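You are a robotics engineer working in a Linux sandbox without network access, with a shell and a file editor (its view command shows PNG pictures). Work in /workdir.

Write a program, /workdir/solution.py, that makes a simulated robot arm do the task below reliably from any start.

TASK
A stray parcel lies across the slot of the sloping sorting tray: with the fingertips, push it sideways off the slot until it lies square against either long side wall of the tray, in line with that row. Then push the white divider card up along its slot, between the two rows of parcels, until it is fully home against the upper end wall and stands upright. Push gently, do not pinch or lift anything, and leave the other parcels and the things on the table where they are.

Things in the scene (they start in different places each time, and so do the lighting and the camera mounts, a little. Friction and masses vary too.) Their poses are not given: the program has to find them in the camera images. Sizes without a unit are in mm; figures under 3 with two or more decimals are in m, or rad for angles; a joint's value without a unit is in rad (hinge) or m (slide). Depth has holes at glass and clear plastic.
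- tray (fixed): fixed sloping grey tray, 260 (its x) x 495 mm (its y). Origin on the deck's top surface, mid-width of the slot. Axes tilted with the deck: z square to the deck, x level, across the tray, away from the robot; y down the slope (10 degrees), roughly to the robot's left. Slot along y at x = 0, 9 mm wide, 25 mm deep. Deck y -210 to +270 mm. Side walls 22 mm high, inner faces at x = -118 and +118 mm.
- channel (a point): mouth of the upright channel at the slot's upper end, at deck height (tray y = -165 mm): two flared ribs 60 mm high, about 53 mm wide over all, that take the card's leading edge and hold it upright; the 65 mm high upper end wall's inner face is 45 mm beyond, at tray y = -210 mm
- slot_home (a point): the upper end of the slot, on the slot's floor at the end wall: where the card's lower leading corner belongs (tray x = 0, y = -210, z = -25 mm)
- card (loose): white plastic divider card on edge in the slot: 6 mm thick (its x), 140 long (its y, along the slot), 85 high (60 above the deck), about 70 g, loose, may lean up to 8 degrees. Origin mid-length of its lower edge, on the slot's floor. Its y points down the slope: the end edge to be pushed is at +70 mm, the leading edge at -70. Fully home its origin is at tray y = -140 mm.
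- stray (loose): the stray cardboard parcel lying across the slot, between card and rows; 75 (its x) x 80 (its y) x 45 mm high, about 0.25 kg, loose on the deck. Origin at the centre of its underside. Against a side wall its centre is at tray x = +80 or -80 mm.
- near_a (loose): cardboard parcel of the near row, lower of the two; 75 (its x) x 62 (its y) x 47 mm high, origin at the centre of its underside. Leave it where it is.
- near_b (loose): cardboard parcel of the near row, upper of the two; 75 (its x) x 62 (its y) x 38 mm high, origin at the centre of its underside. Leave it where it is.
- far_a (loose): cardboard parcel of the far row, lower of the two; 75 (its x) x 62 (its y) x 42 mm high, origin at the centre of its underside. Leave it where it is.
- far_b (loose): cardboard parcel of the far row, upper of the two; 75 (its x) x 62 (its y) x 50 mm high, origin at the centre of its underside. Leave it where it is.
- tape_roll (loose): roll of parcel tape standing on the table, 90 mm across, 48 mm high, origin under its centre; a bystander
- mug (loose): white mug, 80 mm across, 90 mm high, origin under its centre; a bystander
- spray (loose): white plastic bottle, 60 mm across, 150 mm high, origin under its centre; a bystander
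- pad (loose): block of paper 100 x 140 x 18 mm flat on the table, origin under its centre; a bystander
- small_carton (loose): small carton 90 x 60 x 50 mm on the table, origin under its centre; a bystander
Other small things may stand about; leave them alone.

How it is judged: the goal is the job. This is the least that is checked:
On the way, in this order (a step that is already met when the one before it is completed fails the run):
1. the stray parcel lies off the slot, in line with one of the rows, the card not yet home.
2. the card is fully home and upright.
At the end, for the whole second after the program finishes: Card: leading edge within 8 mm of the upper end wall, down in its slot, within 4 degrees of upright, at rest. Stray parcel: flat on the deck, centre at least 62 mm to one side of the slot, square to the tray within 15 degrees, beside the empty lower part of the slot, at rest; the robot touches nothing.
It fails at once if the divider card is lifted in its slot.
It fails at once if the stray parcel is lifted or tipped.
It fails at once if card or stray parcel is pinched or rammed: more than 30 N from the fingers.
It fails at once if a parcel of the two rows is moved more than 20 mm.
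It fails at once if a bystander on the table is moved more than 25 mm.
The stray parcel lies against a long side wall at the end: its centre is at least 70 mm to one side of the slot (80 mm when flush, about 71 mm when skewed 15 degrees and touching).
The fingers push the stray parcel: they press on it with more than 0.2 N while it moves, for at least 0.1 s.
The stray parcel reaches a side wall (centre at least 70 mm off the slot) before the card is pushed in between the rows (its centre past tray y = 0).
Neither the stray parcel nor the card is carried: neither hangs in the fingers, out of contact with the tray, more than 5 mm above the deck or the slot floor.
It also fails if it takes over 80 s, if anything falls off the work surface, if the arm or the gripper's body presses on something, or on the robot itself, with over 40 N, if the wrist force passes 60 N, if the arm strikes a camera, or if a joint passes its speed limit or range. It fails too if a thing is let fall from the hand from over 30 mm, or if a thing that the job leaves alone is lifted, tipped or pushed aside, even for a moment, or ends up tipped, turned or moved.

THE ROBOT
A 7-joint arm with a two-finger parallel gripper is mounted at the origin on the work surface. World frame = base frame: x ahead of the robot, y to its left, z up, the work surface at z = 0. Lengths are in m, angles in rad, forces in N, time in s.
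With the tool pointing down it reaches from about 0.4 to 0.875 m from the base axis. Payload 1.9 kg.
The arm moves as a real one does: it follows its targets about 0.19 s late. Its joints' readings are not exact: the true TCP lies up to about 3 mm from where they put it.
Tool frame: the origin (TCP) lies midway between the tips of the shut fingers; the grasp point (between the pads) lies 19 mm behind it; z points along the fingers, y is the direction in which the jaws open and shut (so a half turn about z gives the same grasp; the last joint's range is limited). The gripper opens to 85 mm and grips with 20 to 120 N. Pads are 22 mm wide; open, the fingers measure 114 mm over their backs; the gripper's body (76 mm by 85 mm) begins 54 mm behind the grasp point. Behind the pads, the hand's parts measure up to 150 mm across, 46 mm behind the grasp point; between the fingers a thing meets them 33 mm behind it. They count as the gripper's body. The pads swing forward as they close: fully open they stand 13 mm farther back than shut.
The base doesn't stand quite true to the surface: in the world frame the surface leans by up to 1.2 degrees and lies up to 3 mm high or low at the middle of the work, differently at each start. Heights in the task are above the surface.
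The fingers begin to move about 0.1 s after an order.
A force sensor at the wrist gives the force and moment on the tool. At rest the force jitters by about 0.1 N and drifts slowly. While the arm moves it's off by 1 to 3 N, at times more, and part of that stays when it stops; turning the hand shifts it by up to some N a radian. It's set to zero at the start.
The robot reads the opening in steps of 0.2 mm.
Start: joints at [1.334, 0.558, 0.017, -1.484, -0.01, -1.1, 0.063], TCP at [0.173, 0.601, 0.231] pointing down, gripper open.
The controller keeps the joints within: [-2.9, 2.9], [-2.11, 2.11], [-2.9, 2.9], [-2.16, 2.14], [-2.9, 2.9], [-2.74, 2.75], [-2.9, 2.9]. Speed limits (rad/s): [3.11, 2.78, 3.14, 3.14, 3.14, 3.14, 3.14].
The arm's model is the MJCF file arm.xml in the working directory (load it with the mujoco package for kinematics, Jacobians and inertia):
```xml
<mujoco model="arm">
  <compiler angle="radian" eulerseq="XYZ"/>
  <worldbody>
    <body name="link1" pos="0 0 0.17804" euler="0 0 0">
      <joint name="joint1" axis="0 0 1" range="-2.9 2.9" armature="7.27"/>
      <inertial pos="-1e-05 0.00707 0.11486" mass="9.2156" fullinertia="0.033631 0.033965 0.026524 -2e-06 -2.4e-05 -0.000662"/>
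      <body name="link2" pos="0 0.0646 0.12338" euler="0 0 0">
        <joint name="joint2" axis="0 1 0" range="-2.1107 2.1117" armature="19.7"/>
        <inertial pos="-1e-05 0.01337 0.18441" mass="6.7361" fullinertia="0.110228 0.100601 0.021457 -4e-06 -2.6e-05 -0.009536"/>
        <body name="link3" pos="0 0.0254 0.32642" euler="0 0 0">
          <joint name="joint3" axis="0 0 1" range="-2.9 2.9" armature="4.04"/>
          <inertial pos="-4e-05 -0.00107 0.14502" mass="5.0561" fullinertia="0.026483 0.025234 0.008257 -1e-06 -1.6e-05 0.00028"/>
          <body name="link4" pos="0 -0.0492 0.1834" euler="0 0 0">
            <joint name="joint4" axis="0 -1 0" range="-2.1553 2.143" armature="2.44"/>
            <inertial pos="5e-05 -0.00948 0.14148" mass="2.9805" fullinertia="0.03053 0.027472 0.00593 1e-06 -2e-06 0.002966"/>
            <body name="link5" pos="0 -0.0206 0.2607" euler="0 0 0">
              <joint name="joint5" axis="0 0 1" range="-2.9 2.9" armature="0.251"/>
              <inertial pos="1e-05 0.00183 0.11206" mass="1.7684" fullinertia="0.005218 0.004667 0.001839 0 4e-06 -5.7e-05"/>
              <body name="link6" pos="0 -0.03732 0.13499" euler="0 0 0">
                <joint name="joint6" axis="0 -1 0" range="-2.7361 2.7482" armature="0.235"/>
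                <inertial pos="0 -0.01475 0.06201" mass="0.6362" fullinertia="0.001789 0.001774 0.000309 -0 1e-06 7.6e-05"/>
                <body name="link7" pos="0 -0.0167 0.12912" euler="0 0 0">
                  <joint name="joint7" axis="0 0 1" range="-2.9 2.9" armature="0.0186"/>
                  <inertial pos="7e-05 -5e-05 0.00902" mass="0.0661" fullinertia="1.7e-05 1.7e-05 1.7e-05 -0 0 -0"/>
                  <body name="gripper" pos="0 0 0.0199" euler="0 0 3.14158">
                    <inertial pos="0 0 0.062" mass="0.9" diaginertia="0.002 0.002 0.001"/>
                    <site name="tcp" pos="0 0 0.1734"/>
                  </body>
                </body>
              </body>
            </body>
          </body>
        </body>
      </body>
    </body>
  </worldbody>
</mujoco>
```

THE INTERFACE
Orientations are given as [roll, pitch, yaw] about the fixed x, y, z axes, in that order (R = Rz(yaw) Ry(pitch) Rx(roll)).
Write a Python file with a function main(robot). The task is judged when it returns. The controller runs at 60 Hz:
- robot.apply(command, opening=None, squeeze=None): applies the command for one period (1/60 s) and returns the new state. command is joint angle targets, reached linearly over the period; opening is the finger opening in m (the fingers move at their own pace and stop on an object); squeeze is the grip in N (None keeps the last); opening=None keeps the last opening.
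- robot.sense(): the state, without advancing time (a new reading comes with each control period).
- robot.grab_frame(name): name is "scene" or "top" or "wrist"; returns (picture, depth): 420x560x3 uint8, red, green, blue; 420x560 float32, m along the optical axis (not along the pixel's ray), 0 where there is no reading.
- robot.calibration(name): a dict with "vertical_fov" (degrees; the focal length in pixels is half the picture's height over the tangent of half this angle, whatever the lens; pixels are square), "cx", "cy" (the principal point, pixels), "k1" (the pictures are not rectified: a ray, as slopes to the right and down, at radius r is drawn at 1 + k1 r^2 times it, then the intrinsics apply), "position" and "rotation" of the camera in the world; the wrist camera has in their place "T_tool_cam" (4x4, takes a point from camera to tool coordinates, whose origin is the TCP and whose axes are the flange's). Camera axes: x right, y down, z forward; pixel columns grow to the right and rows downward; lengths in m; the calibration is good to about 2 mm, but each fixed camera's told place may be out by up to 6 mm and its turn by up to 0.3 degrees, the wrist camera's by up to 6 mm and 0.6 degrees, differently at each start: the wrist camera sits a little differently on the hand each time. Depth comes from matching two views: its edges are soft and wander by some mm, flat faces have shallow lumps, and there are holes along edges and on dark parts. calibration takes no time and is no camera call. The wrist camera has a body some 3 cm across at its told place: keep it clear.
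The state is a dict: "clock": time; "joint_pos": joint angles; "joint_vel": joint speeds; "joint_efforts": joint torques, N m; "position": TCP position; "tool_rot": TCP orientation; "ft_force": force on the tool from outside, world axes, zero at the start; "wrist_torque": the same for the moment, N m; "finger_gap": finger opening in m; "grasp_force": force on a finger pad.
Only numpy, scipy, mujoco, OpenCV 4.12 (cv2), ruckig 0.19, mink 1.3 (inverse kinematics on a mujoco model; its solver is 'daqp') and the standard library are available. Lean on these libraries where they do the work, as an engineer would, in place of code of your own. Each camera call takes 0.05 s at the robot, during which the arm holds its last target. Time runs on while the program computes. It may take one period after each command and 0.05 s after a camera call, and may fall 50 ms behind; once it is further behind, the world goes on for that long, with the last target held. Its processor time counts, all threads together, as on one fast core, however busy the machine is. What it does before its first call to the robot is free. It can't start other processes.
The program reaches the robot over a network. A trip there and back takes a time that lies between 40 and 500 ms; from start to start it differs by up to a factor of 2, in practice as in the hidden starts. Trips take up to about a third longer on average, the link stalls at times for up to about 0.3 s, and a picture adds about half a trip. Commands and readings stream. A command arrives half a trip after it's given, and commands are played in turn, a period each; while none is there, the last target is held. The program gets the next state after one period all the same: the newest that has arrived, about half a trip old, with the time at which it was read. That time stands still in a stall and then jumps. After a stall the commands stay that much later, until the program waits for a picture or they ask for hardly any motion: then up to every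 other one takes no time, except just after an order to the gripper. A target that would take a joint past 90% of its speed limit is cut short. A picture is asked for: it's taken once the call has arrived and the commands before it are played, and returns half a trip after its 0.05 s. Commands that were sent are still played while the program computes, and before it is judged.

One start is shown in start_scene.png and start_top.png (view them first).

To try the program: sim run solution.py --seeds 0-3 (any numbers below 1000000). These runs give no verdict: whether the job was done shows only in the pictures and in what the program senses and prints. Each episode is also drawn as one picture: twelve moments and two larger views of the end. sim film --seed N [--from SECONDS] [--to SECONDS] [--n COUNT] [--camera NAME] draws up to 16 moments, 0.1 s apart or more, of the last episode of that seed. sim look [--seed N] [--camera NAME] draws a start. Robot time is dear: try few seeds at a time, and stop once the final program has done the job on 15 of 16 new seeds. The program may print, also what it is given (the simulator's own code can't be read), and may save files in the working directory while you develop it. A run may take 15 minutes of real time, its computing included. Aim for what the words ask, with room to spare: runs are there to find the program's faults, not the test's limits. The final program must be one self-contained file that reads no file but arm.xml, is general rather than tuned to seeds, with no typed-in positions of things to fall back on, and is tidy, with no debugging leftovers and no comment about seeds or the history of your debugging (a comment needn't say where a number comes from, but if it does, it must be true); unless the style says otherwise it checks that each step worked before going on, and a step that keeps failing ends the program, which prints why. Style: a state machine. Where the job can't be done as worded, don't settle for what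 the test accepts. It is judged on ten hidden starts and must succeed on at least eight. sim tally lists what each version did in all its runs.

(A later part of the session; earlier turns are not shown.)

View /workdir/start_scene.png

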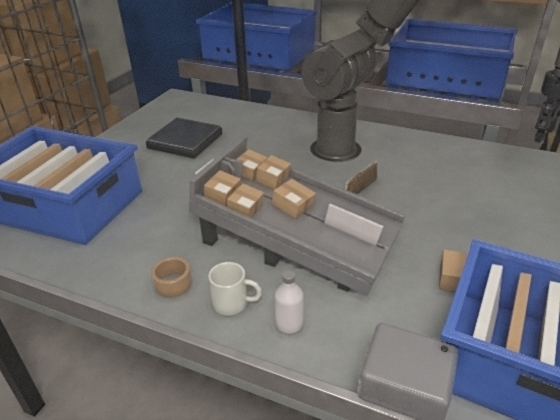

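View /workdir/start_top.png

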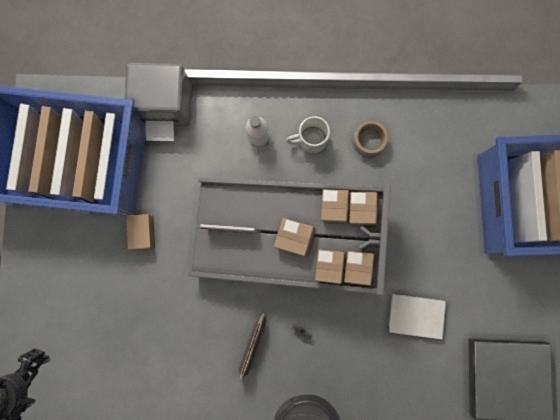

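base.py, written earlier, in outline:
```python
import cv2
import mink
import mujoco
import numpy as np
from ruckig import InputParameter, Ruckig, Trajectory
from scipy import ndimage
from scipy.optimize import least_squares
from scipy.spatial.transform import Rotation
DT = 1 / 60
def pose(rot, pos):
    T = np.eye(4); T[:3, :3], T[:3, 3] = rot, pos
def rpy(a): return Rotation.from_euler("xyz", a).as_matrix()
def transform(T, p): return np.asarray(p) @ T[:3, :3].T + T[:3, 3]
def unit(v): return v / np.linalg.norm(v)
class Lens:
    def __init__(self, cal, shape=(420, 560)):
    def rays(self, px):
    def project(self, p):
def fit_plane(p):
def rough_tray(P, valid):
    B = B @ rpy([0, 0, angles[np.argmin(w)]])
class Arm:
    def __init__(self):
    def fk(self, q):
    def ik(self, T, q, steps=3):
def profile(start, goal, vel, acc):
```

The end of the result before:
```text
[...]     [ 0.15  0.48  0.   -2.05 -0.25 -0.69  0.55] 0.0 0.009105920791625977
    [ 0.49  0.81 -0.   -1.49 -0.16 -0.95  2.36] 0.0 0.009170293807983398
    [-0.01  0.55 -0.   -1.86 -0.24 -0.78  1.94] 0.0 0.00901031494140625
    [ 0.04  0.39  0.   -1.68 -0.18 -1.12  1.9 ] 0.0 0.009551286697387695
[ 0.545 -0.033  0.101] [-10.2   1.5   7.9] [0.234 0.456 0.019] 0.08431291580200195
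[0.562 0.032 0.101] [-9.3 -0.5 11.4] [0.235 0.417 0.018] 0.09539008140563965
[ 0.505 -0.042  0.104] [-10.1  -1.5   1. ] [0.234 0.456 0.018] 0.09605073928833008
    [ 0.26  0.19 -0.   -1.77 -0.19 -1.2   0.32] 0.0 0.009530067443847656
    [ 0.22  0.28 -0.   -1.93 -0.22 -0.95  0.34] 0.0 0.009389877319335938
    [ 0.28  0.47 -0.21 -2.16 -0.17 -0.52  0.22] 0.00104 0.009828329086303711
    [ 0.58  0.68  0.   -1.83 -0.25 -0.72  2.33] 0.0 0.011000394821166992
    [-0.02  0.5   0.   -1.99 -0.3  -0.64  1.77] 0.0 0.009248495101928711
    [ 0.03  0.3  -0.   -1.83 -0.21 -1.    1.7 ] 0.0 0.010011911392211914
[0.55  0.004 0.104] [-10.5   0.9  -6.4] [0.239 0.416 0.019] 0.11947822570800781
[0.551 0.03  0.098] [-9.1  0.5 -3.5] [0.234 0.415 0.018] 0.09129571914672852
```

```bash
cd /workdir; cat base.py > probe.py; cat >> probe.py <<'E'
import pickle,time,os
def main(robot):
    A=Arm(); log=[]; views=[]
    c=robot.calibration('top'); L=Lens(c); im,dep=robot.grab_frame('top')
    P=transform(pose(rpy(c['rotation']),c['position']),L.grid*dep[...,None])
    T,w=rough_tray(P,dep>0)
    q=robot.sense()['joint_pos'].copy()
    def ap(q,o=None):
        s=robot.apply(q,opening=o); log.append((q.copy(),s)); return s
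    def go(p,y,o):
        nonlocal q
        g=A.ik(tool(T,p,y),q,30)
        for qq in profile(q,g,0.9,1.5): ap(qq,o)
        q=g
        for _ in range(50): ap(q,o)
        f=robot.grab_frame('wrist'); views.append((f,robot.sense(),q.copy()))
    go([0,0.03,.28],0,0.0)
    go([0,0.0,.16],0,0.04)
    go([0,-0.08,.16],-np.pi/2,0.0)
    go([0,0.2,.13],-np.pi/2,0.0)
    key=round(float(c['position'][0])*1e5)
    pickle.dump(dict(T=T,views=views,log=log,cal=robot.calibration('wrist'),top=(im,dep,c)),open(f'data/w{key}.pkl','wb'))
    print(key)
E
sim run probe.py --seeds 0-3; ls pics
```

```text
seed 0: ran (12.36 s)
  peaks (forces smoothed over 0.04 s; joint_speed as a share of its limit): {'wrist_N': 1.46, 'joint_speed': 0.29}
  printed:
    42022
seed 1: ran (12.18 s)
  peaks (forces smoothed over 0.04 s; joint_speed as a share of its limit): {'wrist_N': 1.22, 'joint_speed': 0.29}
  printed:
    42372
seed 2: ran (12.27 s)
  peaks (forces smoothed over 0.04 s; joint_speed as a share of its limit): {'wrist_N': 1.56, 'joint_speed': 0.29}
  printed:
    40787
seed 3: ran (12.47 s)
  peaks (forces smoothed over 0.04 s; joint_speed as a share of its limit): {'wrist_N': 1.23, 'joint_speed': 0.29}
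  printed:
    39989
seed 0 drawn, picture: /workdir/pics/film_10_0.png
seed 1 drawn, picture: /workdir/pics/film_10_1.png
seed 2 drawn, picture: /workdir/pics/film_10_2.png
seed 3 drawn, picture: /workdir/pics/film_10_3.png
4 run
a.png
film_10_0.png
film_10_1.png
film_10_2.png
film_10_3.png
```

```bash
cd /workdir; cd data; mv w42022.pkl w0.pkl; mv w42372.pkl w1.pkl; mv w40787.pkl w2.pkl; mv w39989.pkl w3.pkl; cd ..; cat > v3.py <<'E'
from base import *
import pickle
np.set_printoptions(precision=3,suppress=True,linewidth=150)
A=Arm()
d=pickle.load(open('data/w0.pkl','rb')); L=Lens(d['cal'])
r=[]
for (im,dep),s,q in d['views']:
    C=np.linalg.inv(d['T'])@A.fk(s['joint_pos'])@d['cal']['T_tool_cam']
    P=transform(C,L.grid*dep[...,None])
    h=cv2.applyColorMap(np.clip((P[...,2]+0.03)/0.1*255,0,255).astype(np.uint8),cv2.COLORMAP_TURBO); h[dep==0]=0
    r.append(np.vstack([im[...,::-1],h]))
    print((s['joint_pos']-q)*1e3, (s['position']-A.fk(q)[:3,3])*1e3,(s['position']-A.fk(s['joint_pos'])[:3,3])*1e3,s['ft_force'],s['finger_gap'])
cv2.imwrite('pics/a.png',np.hstack(r))
for q,s in d['log'][130:230:4]: print(round(s['clock'],3),(s['position']-A.fk(q)[:3,3])*1e3,s['ft_force'])
E
python v3.py
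```

View /workdir/pics/a.png

View /workdir/pics/film_10_0.png

```text
[ 0.056 -0.196  0.037 -0.029  0.034  0.016  0.002] [-0.025  0.056  0.091] [ 0. -0. -0.] [ 1.75  -2.12  -0.379] 0.0
[ 0.201 -0.276  0.024  0.062 -0.008 -0.029  0.018] [0.035 0.124 0.17 ] [ 0.  0. -0.] [ 1.202 -2.074 -0.151] 0.039951
[ 0.124  0.016  0.012 -0.016 -0.072  0.022 -0.007] [ 0.015  0.052 -0.008] [0. 0. 0.] [-0.641 -3.695  0.49 ] 0.0
[-0.073  0.095 -0.994 -0.055 -0.119  0.061  0.026] [ 0.12  -0.632  0.029] [0. 0. 0.] [-0.793 -3.526  0.473] 0.0
2.375 [ 0.245  8.153 -4.674] [ 0.517 -3.071  0.231]
2.417 [ 0.106  5.365 -2.677] [ 1.52  -2.341  0.312]
2.508 [-0.098  2.613 -0.776] [ 1.133 -2.556 -0.43 ]
2.558 [-0.156  2.093 -0.563] [ 1.562 -2.122  0.009]
2.633 [-0.204  1.665 -0.349] [ 1.579 -2.    -0.077]
2.7 [-0.178  1.358 -0.197] [ 1.598 -1.829 -0.363]
2.767 [-0.152  1.062 -0.096] [ 1.794 -1.703 -0.415]
2.833 [-0.12   0.796 -0.033] [ 1.614 -1.967 -0.144]
2.9 [-0.092  0.573  0.011] [ 1.711 -2.218 -0.104]
2.975 [-0.069  0.378  0.043] [ 1.609 -2.101 -0.082]
3.283 [-0.056  0.245  0.305] [ 1.672 -2.05  -0.164]
3.342 [-0.247  2.21   2.605] [ 1.739 -2.073 -0.184]
3.417 [-0.157  5.974  7.675] [ 1.793 -2.012 -0.19 ]
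3.467 [ 0.579 10.099 15.319] [ 1.599 -1.932 -0.239]
3.55 [ 1.894 14.082 25.293] [ 1.731 -1.994 -0.276]
3.617 [ 2.751 17.109 36.528] [ 1.299 -1.911 -0.654]
3.675 [ 2.57  18.88  47.996] [ 0.185 -2.103  0.049]
3.75 [ 3.344 19.054 56.211] [ 1.839 -1.662  0.892]
3.817 [ 1.457 18.485 58.852] [ 2.884 -2.08   0.528]
3.858 [ 1.185 19.455 63.018] [ 1.687 -1.997 -0.039]
3.942 [ 3.174 18.488 59.569] [ 0.813 -1.366 -1.156]
4.017 [ 7.012 18.527 56.146] [ 1.032 -0.819  0.697]
4.075 [ 9.971 19.537 53.093] [ 2.217 -2.671  0.99 ]
4.133 [11.391 19.911 47.627] [ 1.754 -4.41  -0.253]
4.2 [10.788 17.65  38.291] [ 2.44  -2.849  0.849]
```

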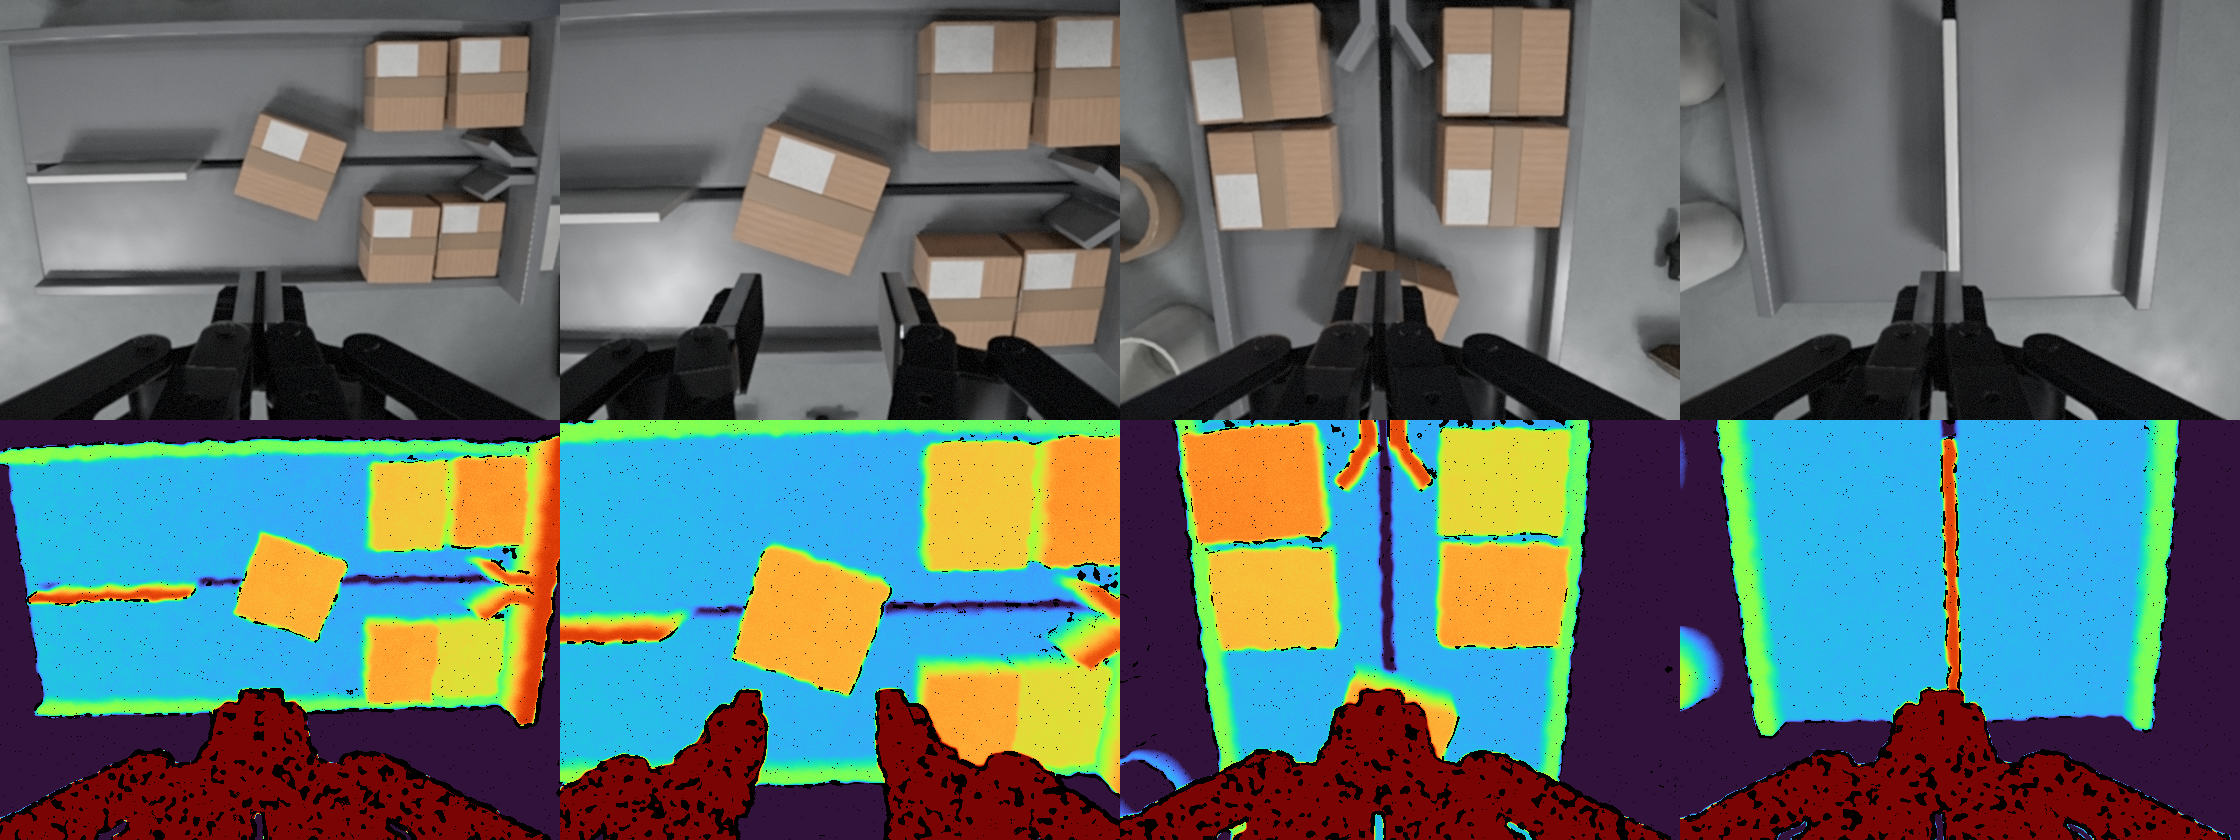

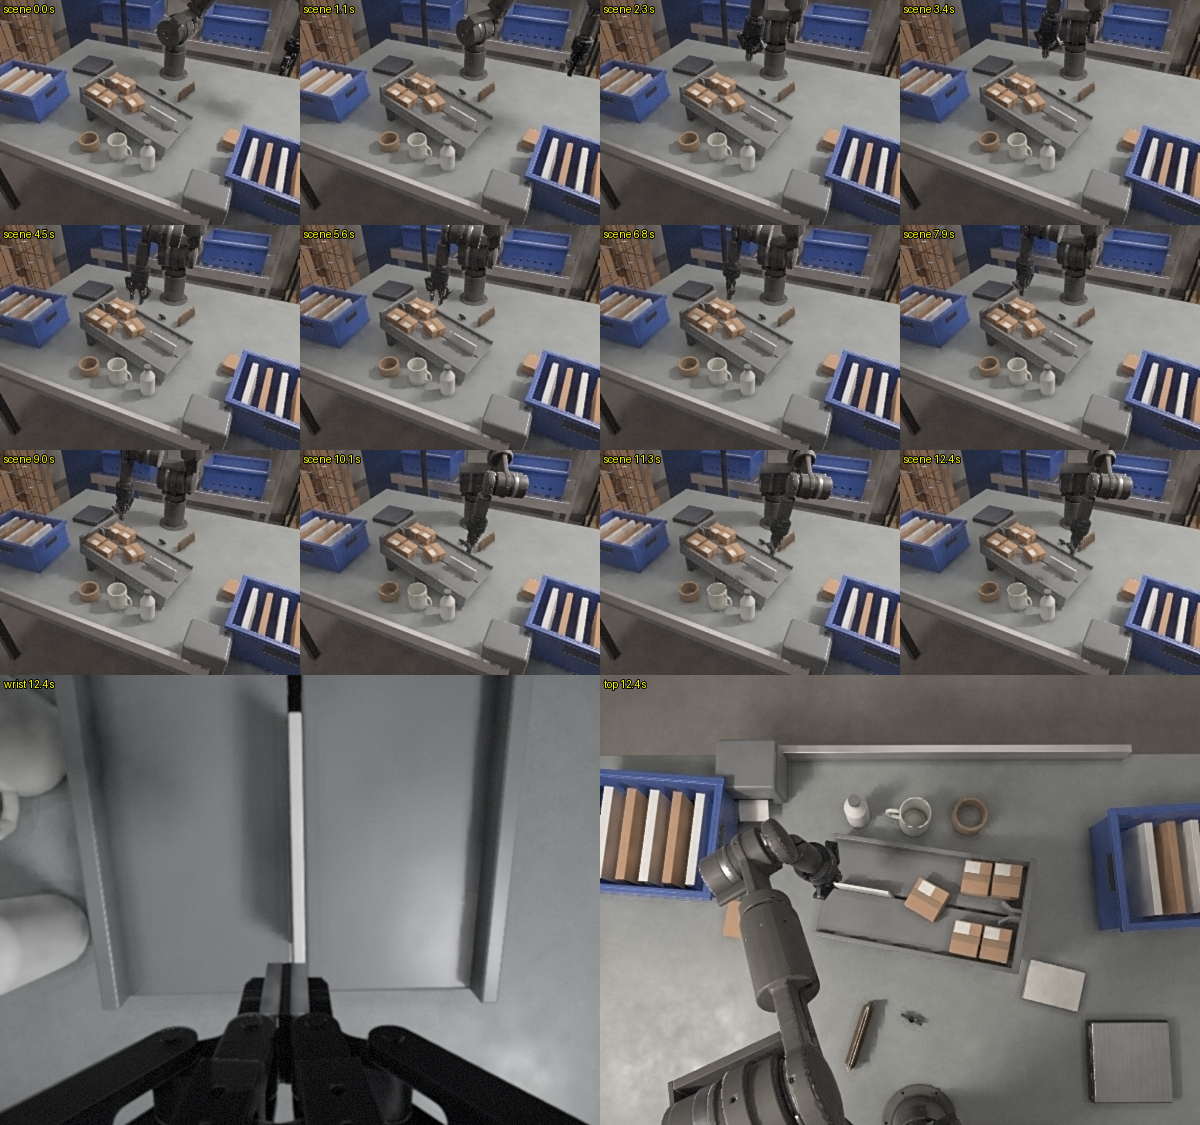

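```bash
cd /workdir; cat > v4.py <<'E'
from base import *
import pickle
np.set_printoptions(precision=2,suppress=True,linewidth=170)
A=Arm()
rows=[]
for i in range(4):
  d=pickle.load(open(f'data/w{i}.pkl','rb')); L=Lens(d['cal']); X=d['cal']['T_tool_cam']
  r=[]
  for k,((im,dep),s,q) in enumerate(d['views']):
    P=transform(X,L.grid*dep[...,None])
    C=np.linalg.inv(d['T'])@A.fk(s['joint_pos'])@X
    Q=transform(C,L.grid*dep[...,None])
    m=(dep>0)&(abs(Q[...,0])<0.1)&(abs(Q[...,0])>.015)&(abs(Q[...,1]-.03)<.22)&(abs(Q[...,2])<0.02)
    p=Q[m]
    for th in (0.008,0.003,0.002):
        c,n=fit_plane(p); p=Q[m][abs((Q[m]-c)@n)<th]
    f=(dep>0)&(dep<0.2)&(P[...,2]>-0.015)&(P[...,2]<0.005)
    print(i,k,'deck z0',(c@n)/n[2]*1e3,np.degrees(n[:2]),'rms',((p-c)@n).std()*1e3,'finger',np.percentile(P[f],[2,50,98],axis=0).T.ravel()*1e3)
    if k!=1:
        z=cv2.resize(im[250:330,210:310,::-1],None,fx=4,fy=4,interpolation=cv2.INTER_NEAREST)
        z=(255*(z/255.)**0.6).astype(np.uint8)
        for y in (-.007,0,.007):
            u=(L.project(transform(np.linalg.inv(X),[.011,y,0]))-[210,250]+.5)*4
            cv2.circle(z,tuple(u.astype(int)),2,(0,0,255),-1)
        r.append(z)
        if k==0:
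            h=cv2.applyColorMap(np.clip((dep[250:330,210:310]-.11)/0.06*255,0,255).astype(np.uint8),cv2.COLORMAP_TURBO); h[dep[250:330,210:310]==0]=0
            r.append(cv2.resize(h,None,fx=4,fy=4,interpolation=cv2.INTER_NEAREST))
  rows.append(np.hstack(r))
cv2.imwrite('pics/a.png',np.vstack(rows))
E
python v4.py
```

View /workdir/pics/a.png

```text
0 0 deck z0 -6.504315591401763 [ 0.16 -0.57] rms 0.823427393974593 finger [-44.91   5.04   9.45 -51.3    0.41  27.34 -14.87 -11.19   2.96]
0 1 deck z0 -6.341708360855958 [ 0.18 -0.57] rms 0.740010394504712 finger [-29.03   3.5    9.7  -54.27 -18.13  45.49 -14.85 -10.53   3.44]
0 2 deck z0 -6.23164790182493 [-0.32 -0.12] rms 0.7561245478761459 finger [-49.83   5.31   9.09 -33.61   2.5   50.02 -14.86 -10.69   2.58]
0 3 deck z0 -6.53761372124658 [-0.39 -0.25] rms 0.7069617884392126 finger [-40.34   5.93   9.21 -34.65   1.88  33.19 -14.89 -10.96   3.35]
1 0 deck z0 -2.155090954578974 [-0.32 -0.31] rms 0.8266788214607511 finger [-40.91   6.31   9.96 -40.82  -3.86  35.83 -14.8  -10.79   3.25]
1 1 deck z0 -2.0821784103179706 [-0.31 -0.31] rms 0.7341637171142402 finger [-28.16   4.93  10.09 -48.58 -24.36  34.54 -14.88 -10.16   3.96]
1 2 deck z0 -2.044277414415877 [-0.51 -0.27] rms 0.7570522358106335 finger [-43.22   6.16  10.29 -49.55  -3.3   24.9  -14.82 -10.55   3.54]
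1 3 deck z0 -2.4267723654156614 [-0.6  -0.34] rms 0.7019016160804156 finger [-40.11   6.25  10.01 -61.23  -4.2   42.93 -14.85 -10.44   3.76]
2 0 deck z0 -2.196390041436556 [0.29 0.31] rms 0.8309736309703275 finger [-41.78   5.01   8.42 -52.88   0.32  19.36 -14.87 -10.33   2.76]
2 1 deck z0 -2.5935627644590573 [0.36 0.33] rms 0.7339893673734476 finger [-27.45   2.78   8.17 -48.15 -19.52  38.31 -14.83 -10.02   3.75]
2 2 deck z0 -2.6265572850008883 [0.67 0.14] rms 0.7644702550213607 finger [-38.15   5.28   8.55 -23.06   0.19  27.86 -14.79  -9.79   3.64]
2 3 deck z0 -2.2512537234175243 [0.63 0.07] rms 0.702645028886787 finger [-39.9    4.74   8.68 -35.57   1.29  40.66 -14.82 -10.16   2.71]
3 0 deck z0 -4.559316567048725 [ 0.43 -0.56] rms 0.825930011289969 finger [-34.13   9.85  13.16 -32.66   0.06  26.44 -14.9  -11.33   3.7 ]
3 1 deck z0 -4.475133267342976 [ 0.45 -0.56] rms 0.739134785802389 finger [-29.32   6.94  13.04 -39.58  16.12  44.93 -14.86 -10.47   3.8 ]
3 2 deck z0 -4.346670422940317 [ 0.07 -0.42] rms 0.7637899936500727 finger [-36.7    9.42  13.18 -17.04   0.41  40.1  -14.8  -10.88   3.11]
3 3 deck z0 -5.17456581796152 [ 0.09 -0.47] rms 0.7069215892306197 finger [-22.11   9.85  13.1  -34.45  -0.29  37.65 -14.86 -11.03   3.06]
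```

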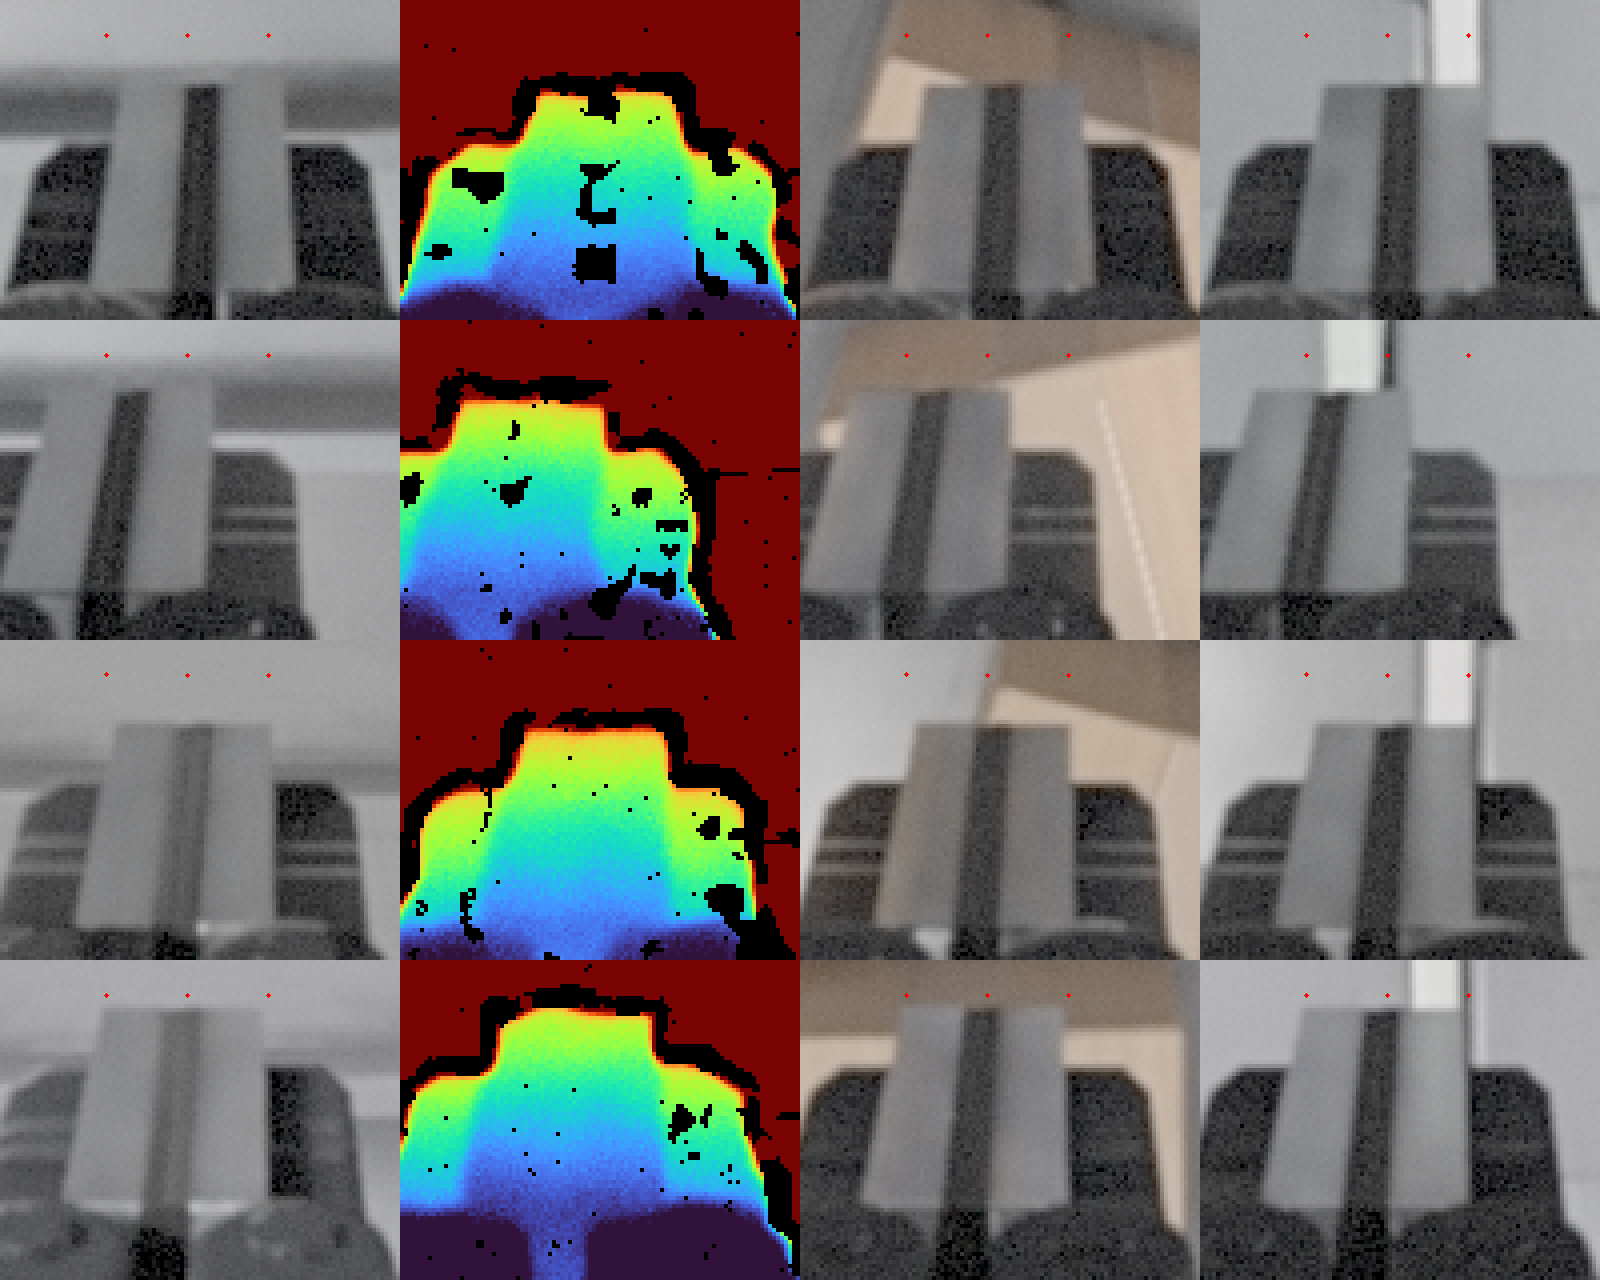

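```bash
cd /workdir; cat base.py > vis.py; cat >> vis.py <<'E'

class Failure(Exception): pass

def fill_holes(depth):
    index = ndimage.distance_transform_edt(depth == 0, return_distances=False, return_indices=True)
    return depth[tuple(index)]

def fingertip_error(lens, mount, depth):
    pts = transform(mount, lens.grid * depth[..., None])
    x, y, z = np.moveaxis(pts, -1, 0)
    near = (depth > 0) & (depth < 0.19) & (abs(y) < 0.02) & (z > -0.026) & (z < -0.010) & (abs(x - 0.011) < 0.012)
    face_x = np.percentile(x[near], 80)
    face_x = np.median(x[near & (abs(x - face_x) < 0.001)])
    # all pixels on the pad plane
    rays = lens.grid @ mount[:3, :3].T
    with np.errstate(all='ignore'):
        on = mount[:3, 3] + rays * ((face_x - mount[0, 3]) / rays[..., 0])[..., None]
    full = fill_holes(depth)
    xf = transform(mount, lens.grid * full[..., None])[..., 0]
    face = (abs(xf - face_x) < 0.0018) & (abs(on[..., 1]) < 0.02) & (on[..., 2] > -0.026) & (on[..., 2] < -0.010)
    lo,hi=np.percentile(on[face][:, 1], [10, 90]); mid=(lo+hi)/2
    strip = (full < 0.2) & (abs(on[..., 1] - mid) < 0.005) & (abs(on[..., 2]) < 0.015)
    cols = np.flatnonzero(strip.any(0))[3:-3]
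    tip = np.median(on[strip.argmax(0)[cols], cols, 2])
    return np.array([face_x - 0.011, mid, tip]), (hi-lo)/.8

class View:
    def __init__(self, lens, cam, depth):
        self.lens, self.cam, self.depth = lens, cam, fill_holes(depth)
    def points(self, tray):
        return transform(np.linalg.inv(tray) @ self.cam, self.lens.grid * self.depth[..., None])
    def on_level(self, tray, mask, z):
        C = np.linalg.inv(tray) @ self.cam
        rays = self.lens.grid[mask] @ C[:3, :3].T
        return (C[:3, 3] + rays * ((z - C[2, 3]) / rays[:, 2:]))[:, :2]

def within(p, x=(-1,1), y=(-1,1), z=(-1,1)):
    return (p[...,0]>x[0])&(p[...,0]<x[1])&(p[...,1]>y[0])&(p[...,1]<y[1])&(p[...,2]>z[0])&(p[...,2]<z[1])

def level(view, tray, tilt=True):
    p = view.points(tray)[::3, ::3]
    p = p[within(p, (-0.1, 0.1), (-0.16, 0.25), (-0.035, 0.03))]
    c, n = np.array([0, 0, np.median(p[:, 2])]), np.array([0, 0, 1.0])
    for band in (0.008, 0.003, 0.002):
        c, n = fit_plane(p[abs((p - c) @ n) < band])
    x = unit(np.cross([0, 1, 0], n))
    return tray @ pose(np.column_stack([x, np.cross(n, x), n]), [0, 0, c @ n / n[2]])

def line(p):
    k=np.polyfit(p[:,1],p[:,0],1)
    for b in (0.012,0.007):
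        m=abs(p[:,0]-np.polyval(k,p[:,1]))<b
        k=np.polyfit(p[m,1],p[m,0],1)
    return k
def slot(view, tray):
    p = view.points(tray)
    return line(view.on_level(tray, within(p, (-0.035, 0.035), (-0.15, 0.25), (-0.04, -0.005)), 0))
def wall(view,tray,s):
    p = view.points(tray)
    m=within(p, sorted((s*0.1, s*0.15)), (-0.02, 0.25), (0.016, 0.028))
    return line(view.on_level(tray, m, 0.022)) if m.sum()>100 else np.zeros(2)
E
cat > t2.py <<'E'
from vis import *
import pickle
np.set_printoptions(precision=2,suppress=True,linewidth=170)
A=Arm()
rows=[]
for i in range(4):
  d=pickle.load(open(f'data/w{i}.pkl','rb')); L=Lens(d['cal']); X=d['cal']['T_tool_cam'].copy()
  es=[]
  for k in (0,2,3):
    e,w=fingertip_error(L,X,d['views'][k][0][1]); print(i,k,e*1e3,round(w*1e3,1)); es.append(e)
  X[:3,3]-=np.mean(es,0)
  T=d['T']; r=[]
  for k,((im,dep),s,q) in enumerate(d['views']):
    V=View(L,A.fk(s['joint_pos'])@X,dep)
    if k==0:
      T=level(V,T)
      for _ in range(2):
        a,b=slot(V,T); T=T@pose(rpy([0,0,-np.arctan(a)]),[b,0,0])
    Tk=level(V,T)
    f=lambda k: np.array([np.degrees(k[0]),k[1]*1e3])
    print('  slot',f(slot(V,Tk)),'walls',f(wall(V,Tk,1)),f(wall(V,Tk,-1)), 'z',(np.linalg.inv(T)@Tk)[2,3]*1e3)
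    if k in (0,2):
      # ortho at z=0.06 / z=0
      p=V.points(Tk); m=within(p,(-.1,.1),(-.26,-.18),(.058,.072))&(abs(p[...,0])>.035)
      if m.sum()>50: print('   end',np.percentile(V.on_level(Tk,m,.065)[:,1],[2,10,50,90,98])*1e3,np.median(p[m][:,2]))
    if k==0:
      for z in (0,.045):
        gx,gy=np.meshgrid(np.arange(150,-150,-1)*1e-3,np.arange(300,-260,-1)*1e-3,indexing='ij')
        u=L.project(transform(np.linalg.inv(V.cam)@Tk,np.dstack([gx,gy,gx*0+z]))).astype(np.float32)
        o=cv2.remap(im[...,::-1],u[...,0],u[...,1],cv2.INTER_LINEAR)
        o[150,::4]=(0,0,255); o[::4,300]=(0,0,255); o[32,::4]=o[268,::4]=(0,255,0); o[::4,510]=o[::4,30]=(0,255,0)
        r.append(o)
  rows.append(np.hstack(r))
cv2.imwrite('pics/a.png',cv2.resize(np.vstack(rows),None,fx=1.3,fy=1.3))
# finger profile
for k in (0,1):
  dep=d['views'][k][0][1]; p=transform(X,L.grid*dep[...,None])[(dep>0)&(dep<.18)]
  for z in np.arange(0,-.075,-.005):
    m=(abs(p[:,2]-z)<.0025)&(p[:,0]>-.005)
    c=m&(abs(p[:,1])<.008)
    if m.sum()>5: print(k,round(z*1e3),'xmax',np.percentile(p[m,0],98).round(4),'|y|',np.percentile(abs(p[m,1]),[1,99])*1e3,'centre x',np.percentile(p[c,0],98).round(4) if c.sum()>5 else None)
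E
python t2.py
```

View /workdir/pics/a.png

```text
0 0 [-2.    1.73 -6.27] 12.4
0 2 [-2.09  1.88 -6.08] 12.7
0 3 [-2.1   1.92 -6.05] 12.6
  slot [0. 0.] walls [ -0.34 121.48] [  -0.83 -120.71] z -0.005575096884175013
   end [-216.71 -214.44 -207.77 -201.86 -199.99] 0.06410959967774316
  slot [-0.43 -0.58] walls [  0.56 119.04] [  -0.05 -122.38] z 0.16408083294774944
  slot [-0.5  -0.22] walls [ -0.21 121.25] [  -0.15 -121.9 ] z 0.36340217345755266
  slot [-3.15  4.94] walls [ -0.38 122.47] [  -0.52 -119.98] z 0.06587793928046481
1 0 [-1.21 -4.27 -4.79] 12.1
1 2 [-1.14 -4.33 -4.95] 12.0
1 3 [-1.24 -4.4  -4.72] 12.3
  slot [ 0. -0.] walls [  0.04 121.01] [  -0.28 -121.73] z 0.0052255987903343515
   end [-227.07 -224.99 -217.14 -212.02 -210.41] 0.06344838207023268
  slot [-0.1   0.13] walls [  1.15 114.31] [   2.45 -123.  ] z 0.06769161848055316
  slot [ 0.01 -1.21] walls [  2.04 120.04] [  -1.07 -123.11] z 0.2540841001164168
  slot [-0.24 -3.41] walls [ -0.11 121.82] [  -0.14 -121.18] z -0.1519677603242786
2 0 [-2.96  0.47 -3.27] 12.4
2 2 [-2.98  0.49 -3.23] 12.4
2 3 [-2.93  0.33 -3.34] 12.1
  slot [-0.  0.] walls [ -0.07 121.36] [  -0.37 -121.6 ] z 0.0010399905148311683
   end [-215.33 -213.35 -206.63 -201.52 -199.96] 0.06401949367901041
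  slot [ 0.03 -0.18] walls [ -0.16 121.41] [   0.42 -122.56] z -0.44079693116004515
  slot [ 0.37 -1.69] walls [  1.29 118.82] [  -0.01 -123.81] z -0.38710061154241526
  slot [  7.77 -14.67] walls [ -0.02 118.42] [  -0.16 -123.77] z -0.034717704142303574
3 0 [ 1.55 -0.36 -5.33] 12.3
3 2 [ 1.49 -0.28 -6.05] 12.2
3 3 [ 1.58 -0.1  -6.28] 12.4
  slot [0. 0.] walls [ -0.37 120.8 ] [  -0.71 -121.39] z 0.0005848320638324189
   end [-211.73 -209.67 -203.22 -196.78 -195.11] 0.06421437189451346
  slot [-0.42 -0.15] walls [  0.75 116.55] [   2.33 -122.69] z 0.07055076021930673
  slot [-0.46 -0.92] walls [  1.56 120.11] [   0.49 -122.69] z 0.25737560940509996
  slot [-0.71 -3.95] walls [ -0.36 120.84] [  -0.38 -121.81] z -0.5575902754606926
0 0 xmax 0.011 |y| [ 0.27 14.47] centre x 0.0111
0 -5 xmax 0.0117 |y| [ 0.06 14.28] centre x 0.0118
0 -10 xmax 0.0115 |y| [ 0.13 14.56] centre x 0.0115
0 -15 xmax 0.0115 |y| [ 0.12 15.5 ] centre x 0.0116
0 -20 xmax 0.0117 |y| [ 0.21 34.41] centre x 0.0118
0 -25 xmax 0.0117 |y| [ 0.13 41.71] centre x 0.0117
0 -30 xmax 0.0118 |y| [ 0.08 44.46] centre x 0.0118
0 -35 xmax 0.012 |y| [ 0.03 38.62] centre x 0.0119
0 -40 xmax 0.0138 |y| [ 1.55 46.31] centre x 0.0137
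0 -45 xmax 0.0137 |y| [ 1.93 44.79] centre x 0.0137
0 -50 xmax 0.0137 |y| [ 2.43 42.07] centre x 0.0128
0 -55 xmax 0.0133 |y| [ 2.7  45.24] centre x 0.0136
0 -60 xmax 0.0166 |y| [ 2.96 49.74] centre x 0.0169
0 -65 xmax 0.0178 |y| [ 3.18 49.18] centre x 0.018
0 -70 xmax 0.0179 |y| [ 1.99 52.12] centre x 0.018
1 0 xmax 0.0104 |y| [19.29 37.84] centre x None
1 -5 xmax 0.0116 |y| [18.7  37.23] centre x None
1 -10 xmax 0.0118 |y| [18.72 37.88] centre x None
1 -15 xmax 0.0119 |y| [19.09 51.68] centre x None
1 -20 xmax 0.0115 |y| [19.36 43.32] centre x None
1 -25 xmax 0.0116 |y| [19.38 52.27] centre x None
1 -30 xmax 0.0117 |y| [19.29 58.09] centre x None
1 -35 xmax 0.0117 |y| [19.46 61.33] centre x None
1 -40 xmax 0.0135 |y| [19.56 60.77] centre x None
1 -45 xmax 0.014 |y| [20.01 59.89] centre x None
1 -50 xmax 0.0137 |y| [19.04 54.23] centre x None
1 -55 xmax 0.0131 |y| [18.09 54.16] centre x None
1 -60 xmax 0.0164 |y| [ 5.65 59.03] centre x 0.0032
1 -65 xmax 0.0178 |y| [ 7.53 57.9 ] centre x 0.0072
1 -70 xmax 0.0179 |y| [ 1.28 58.26] centre x 0.0108
```

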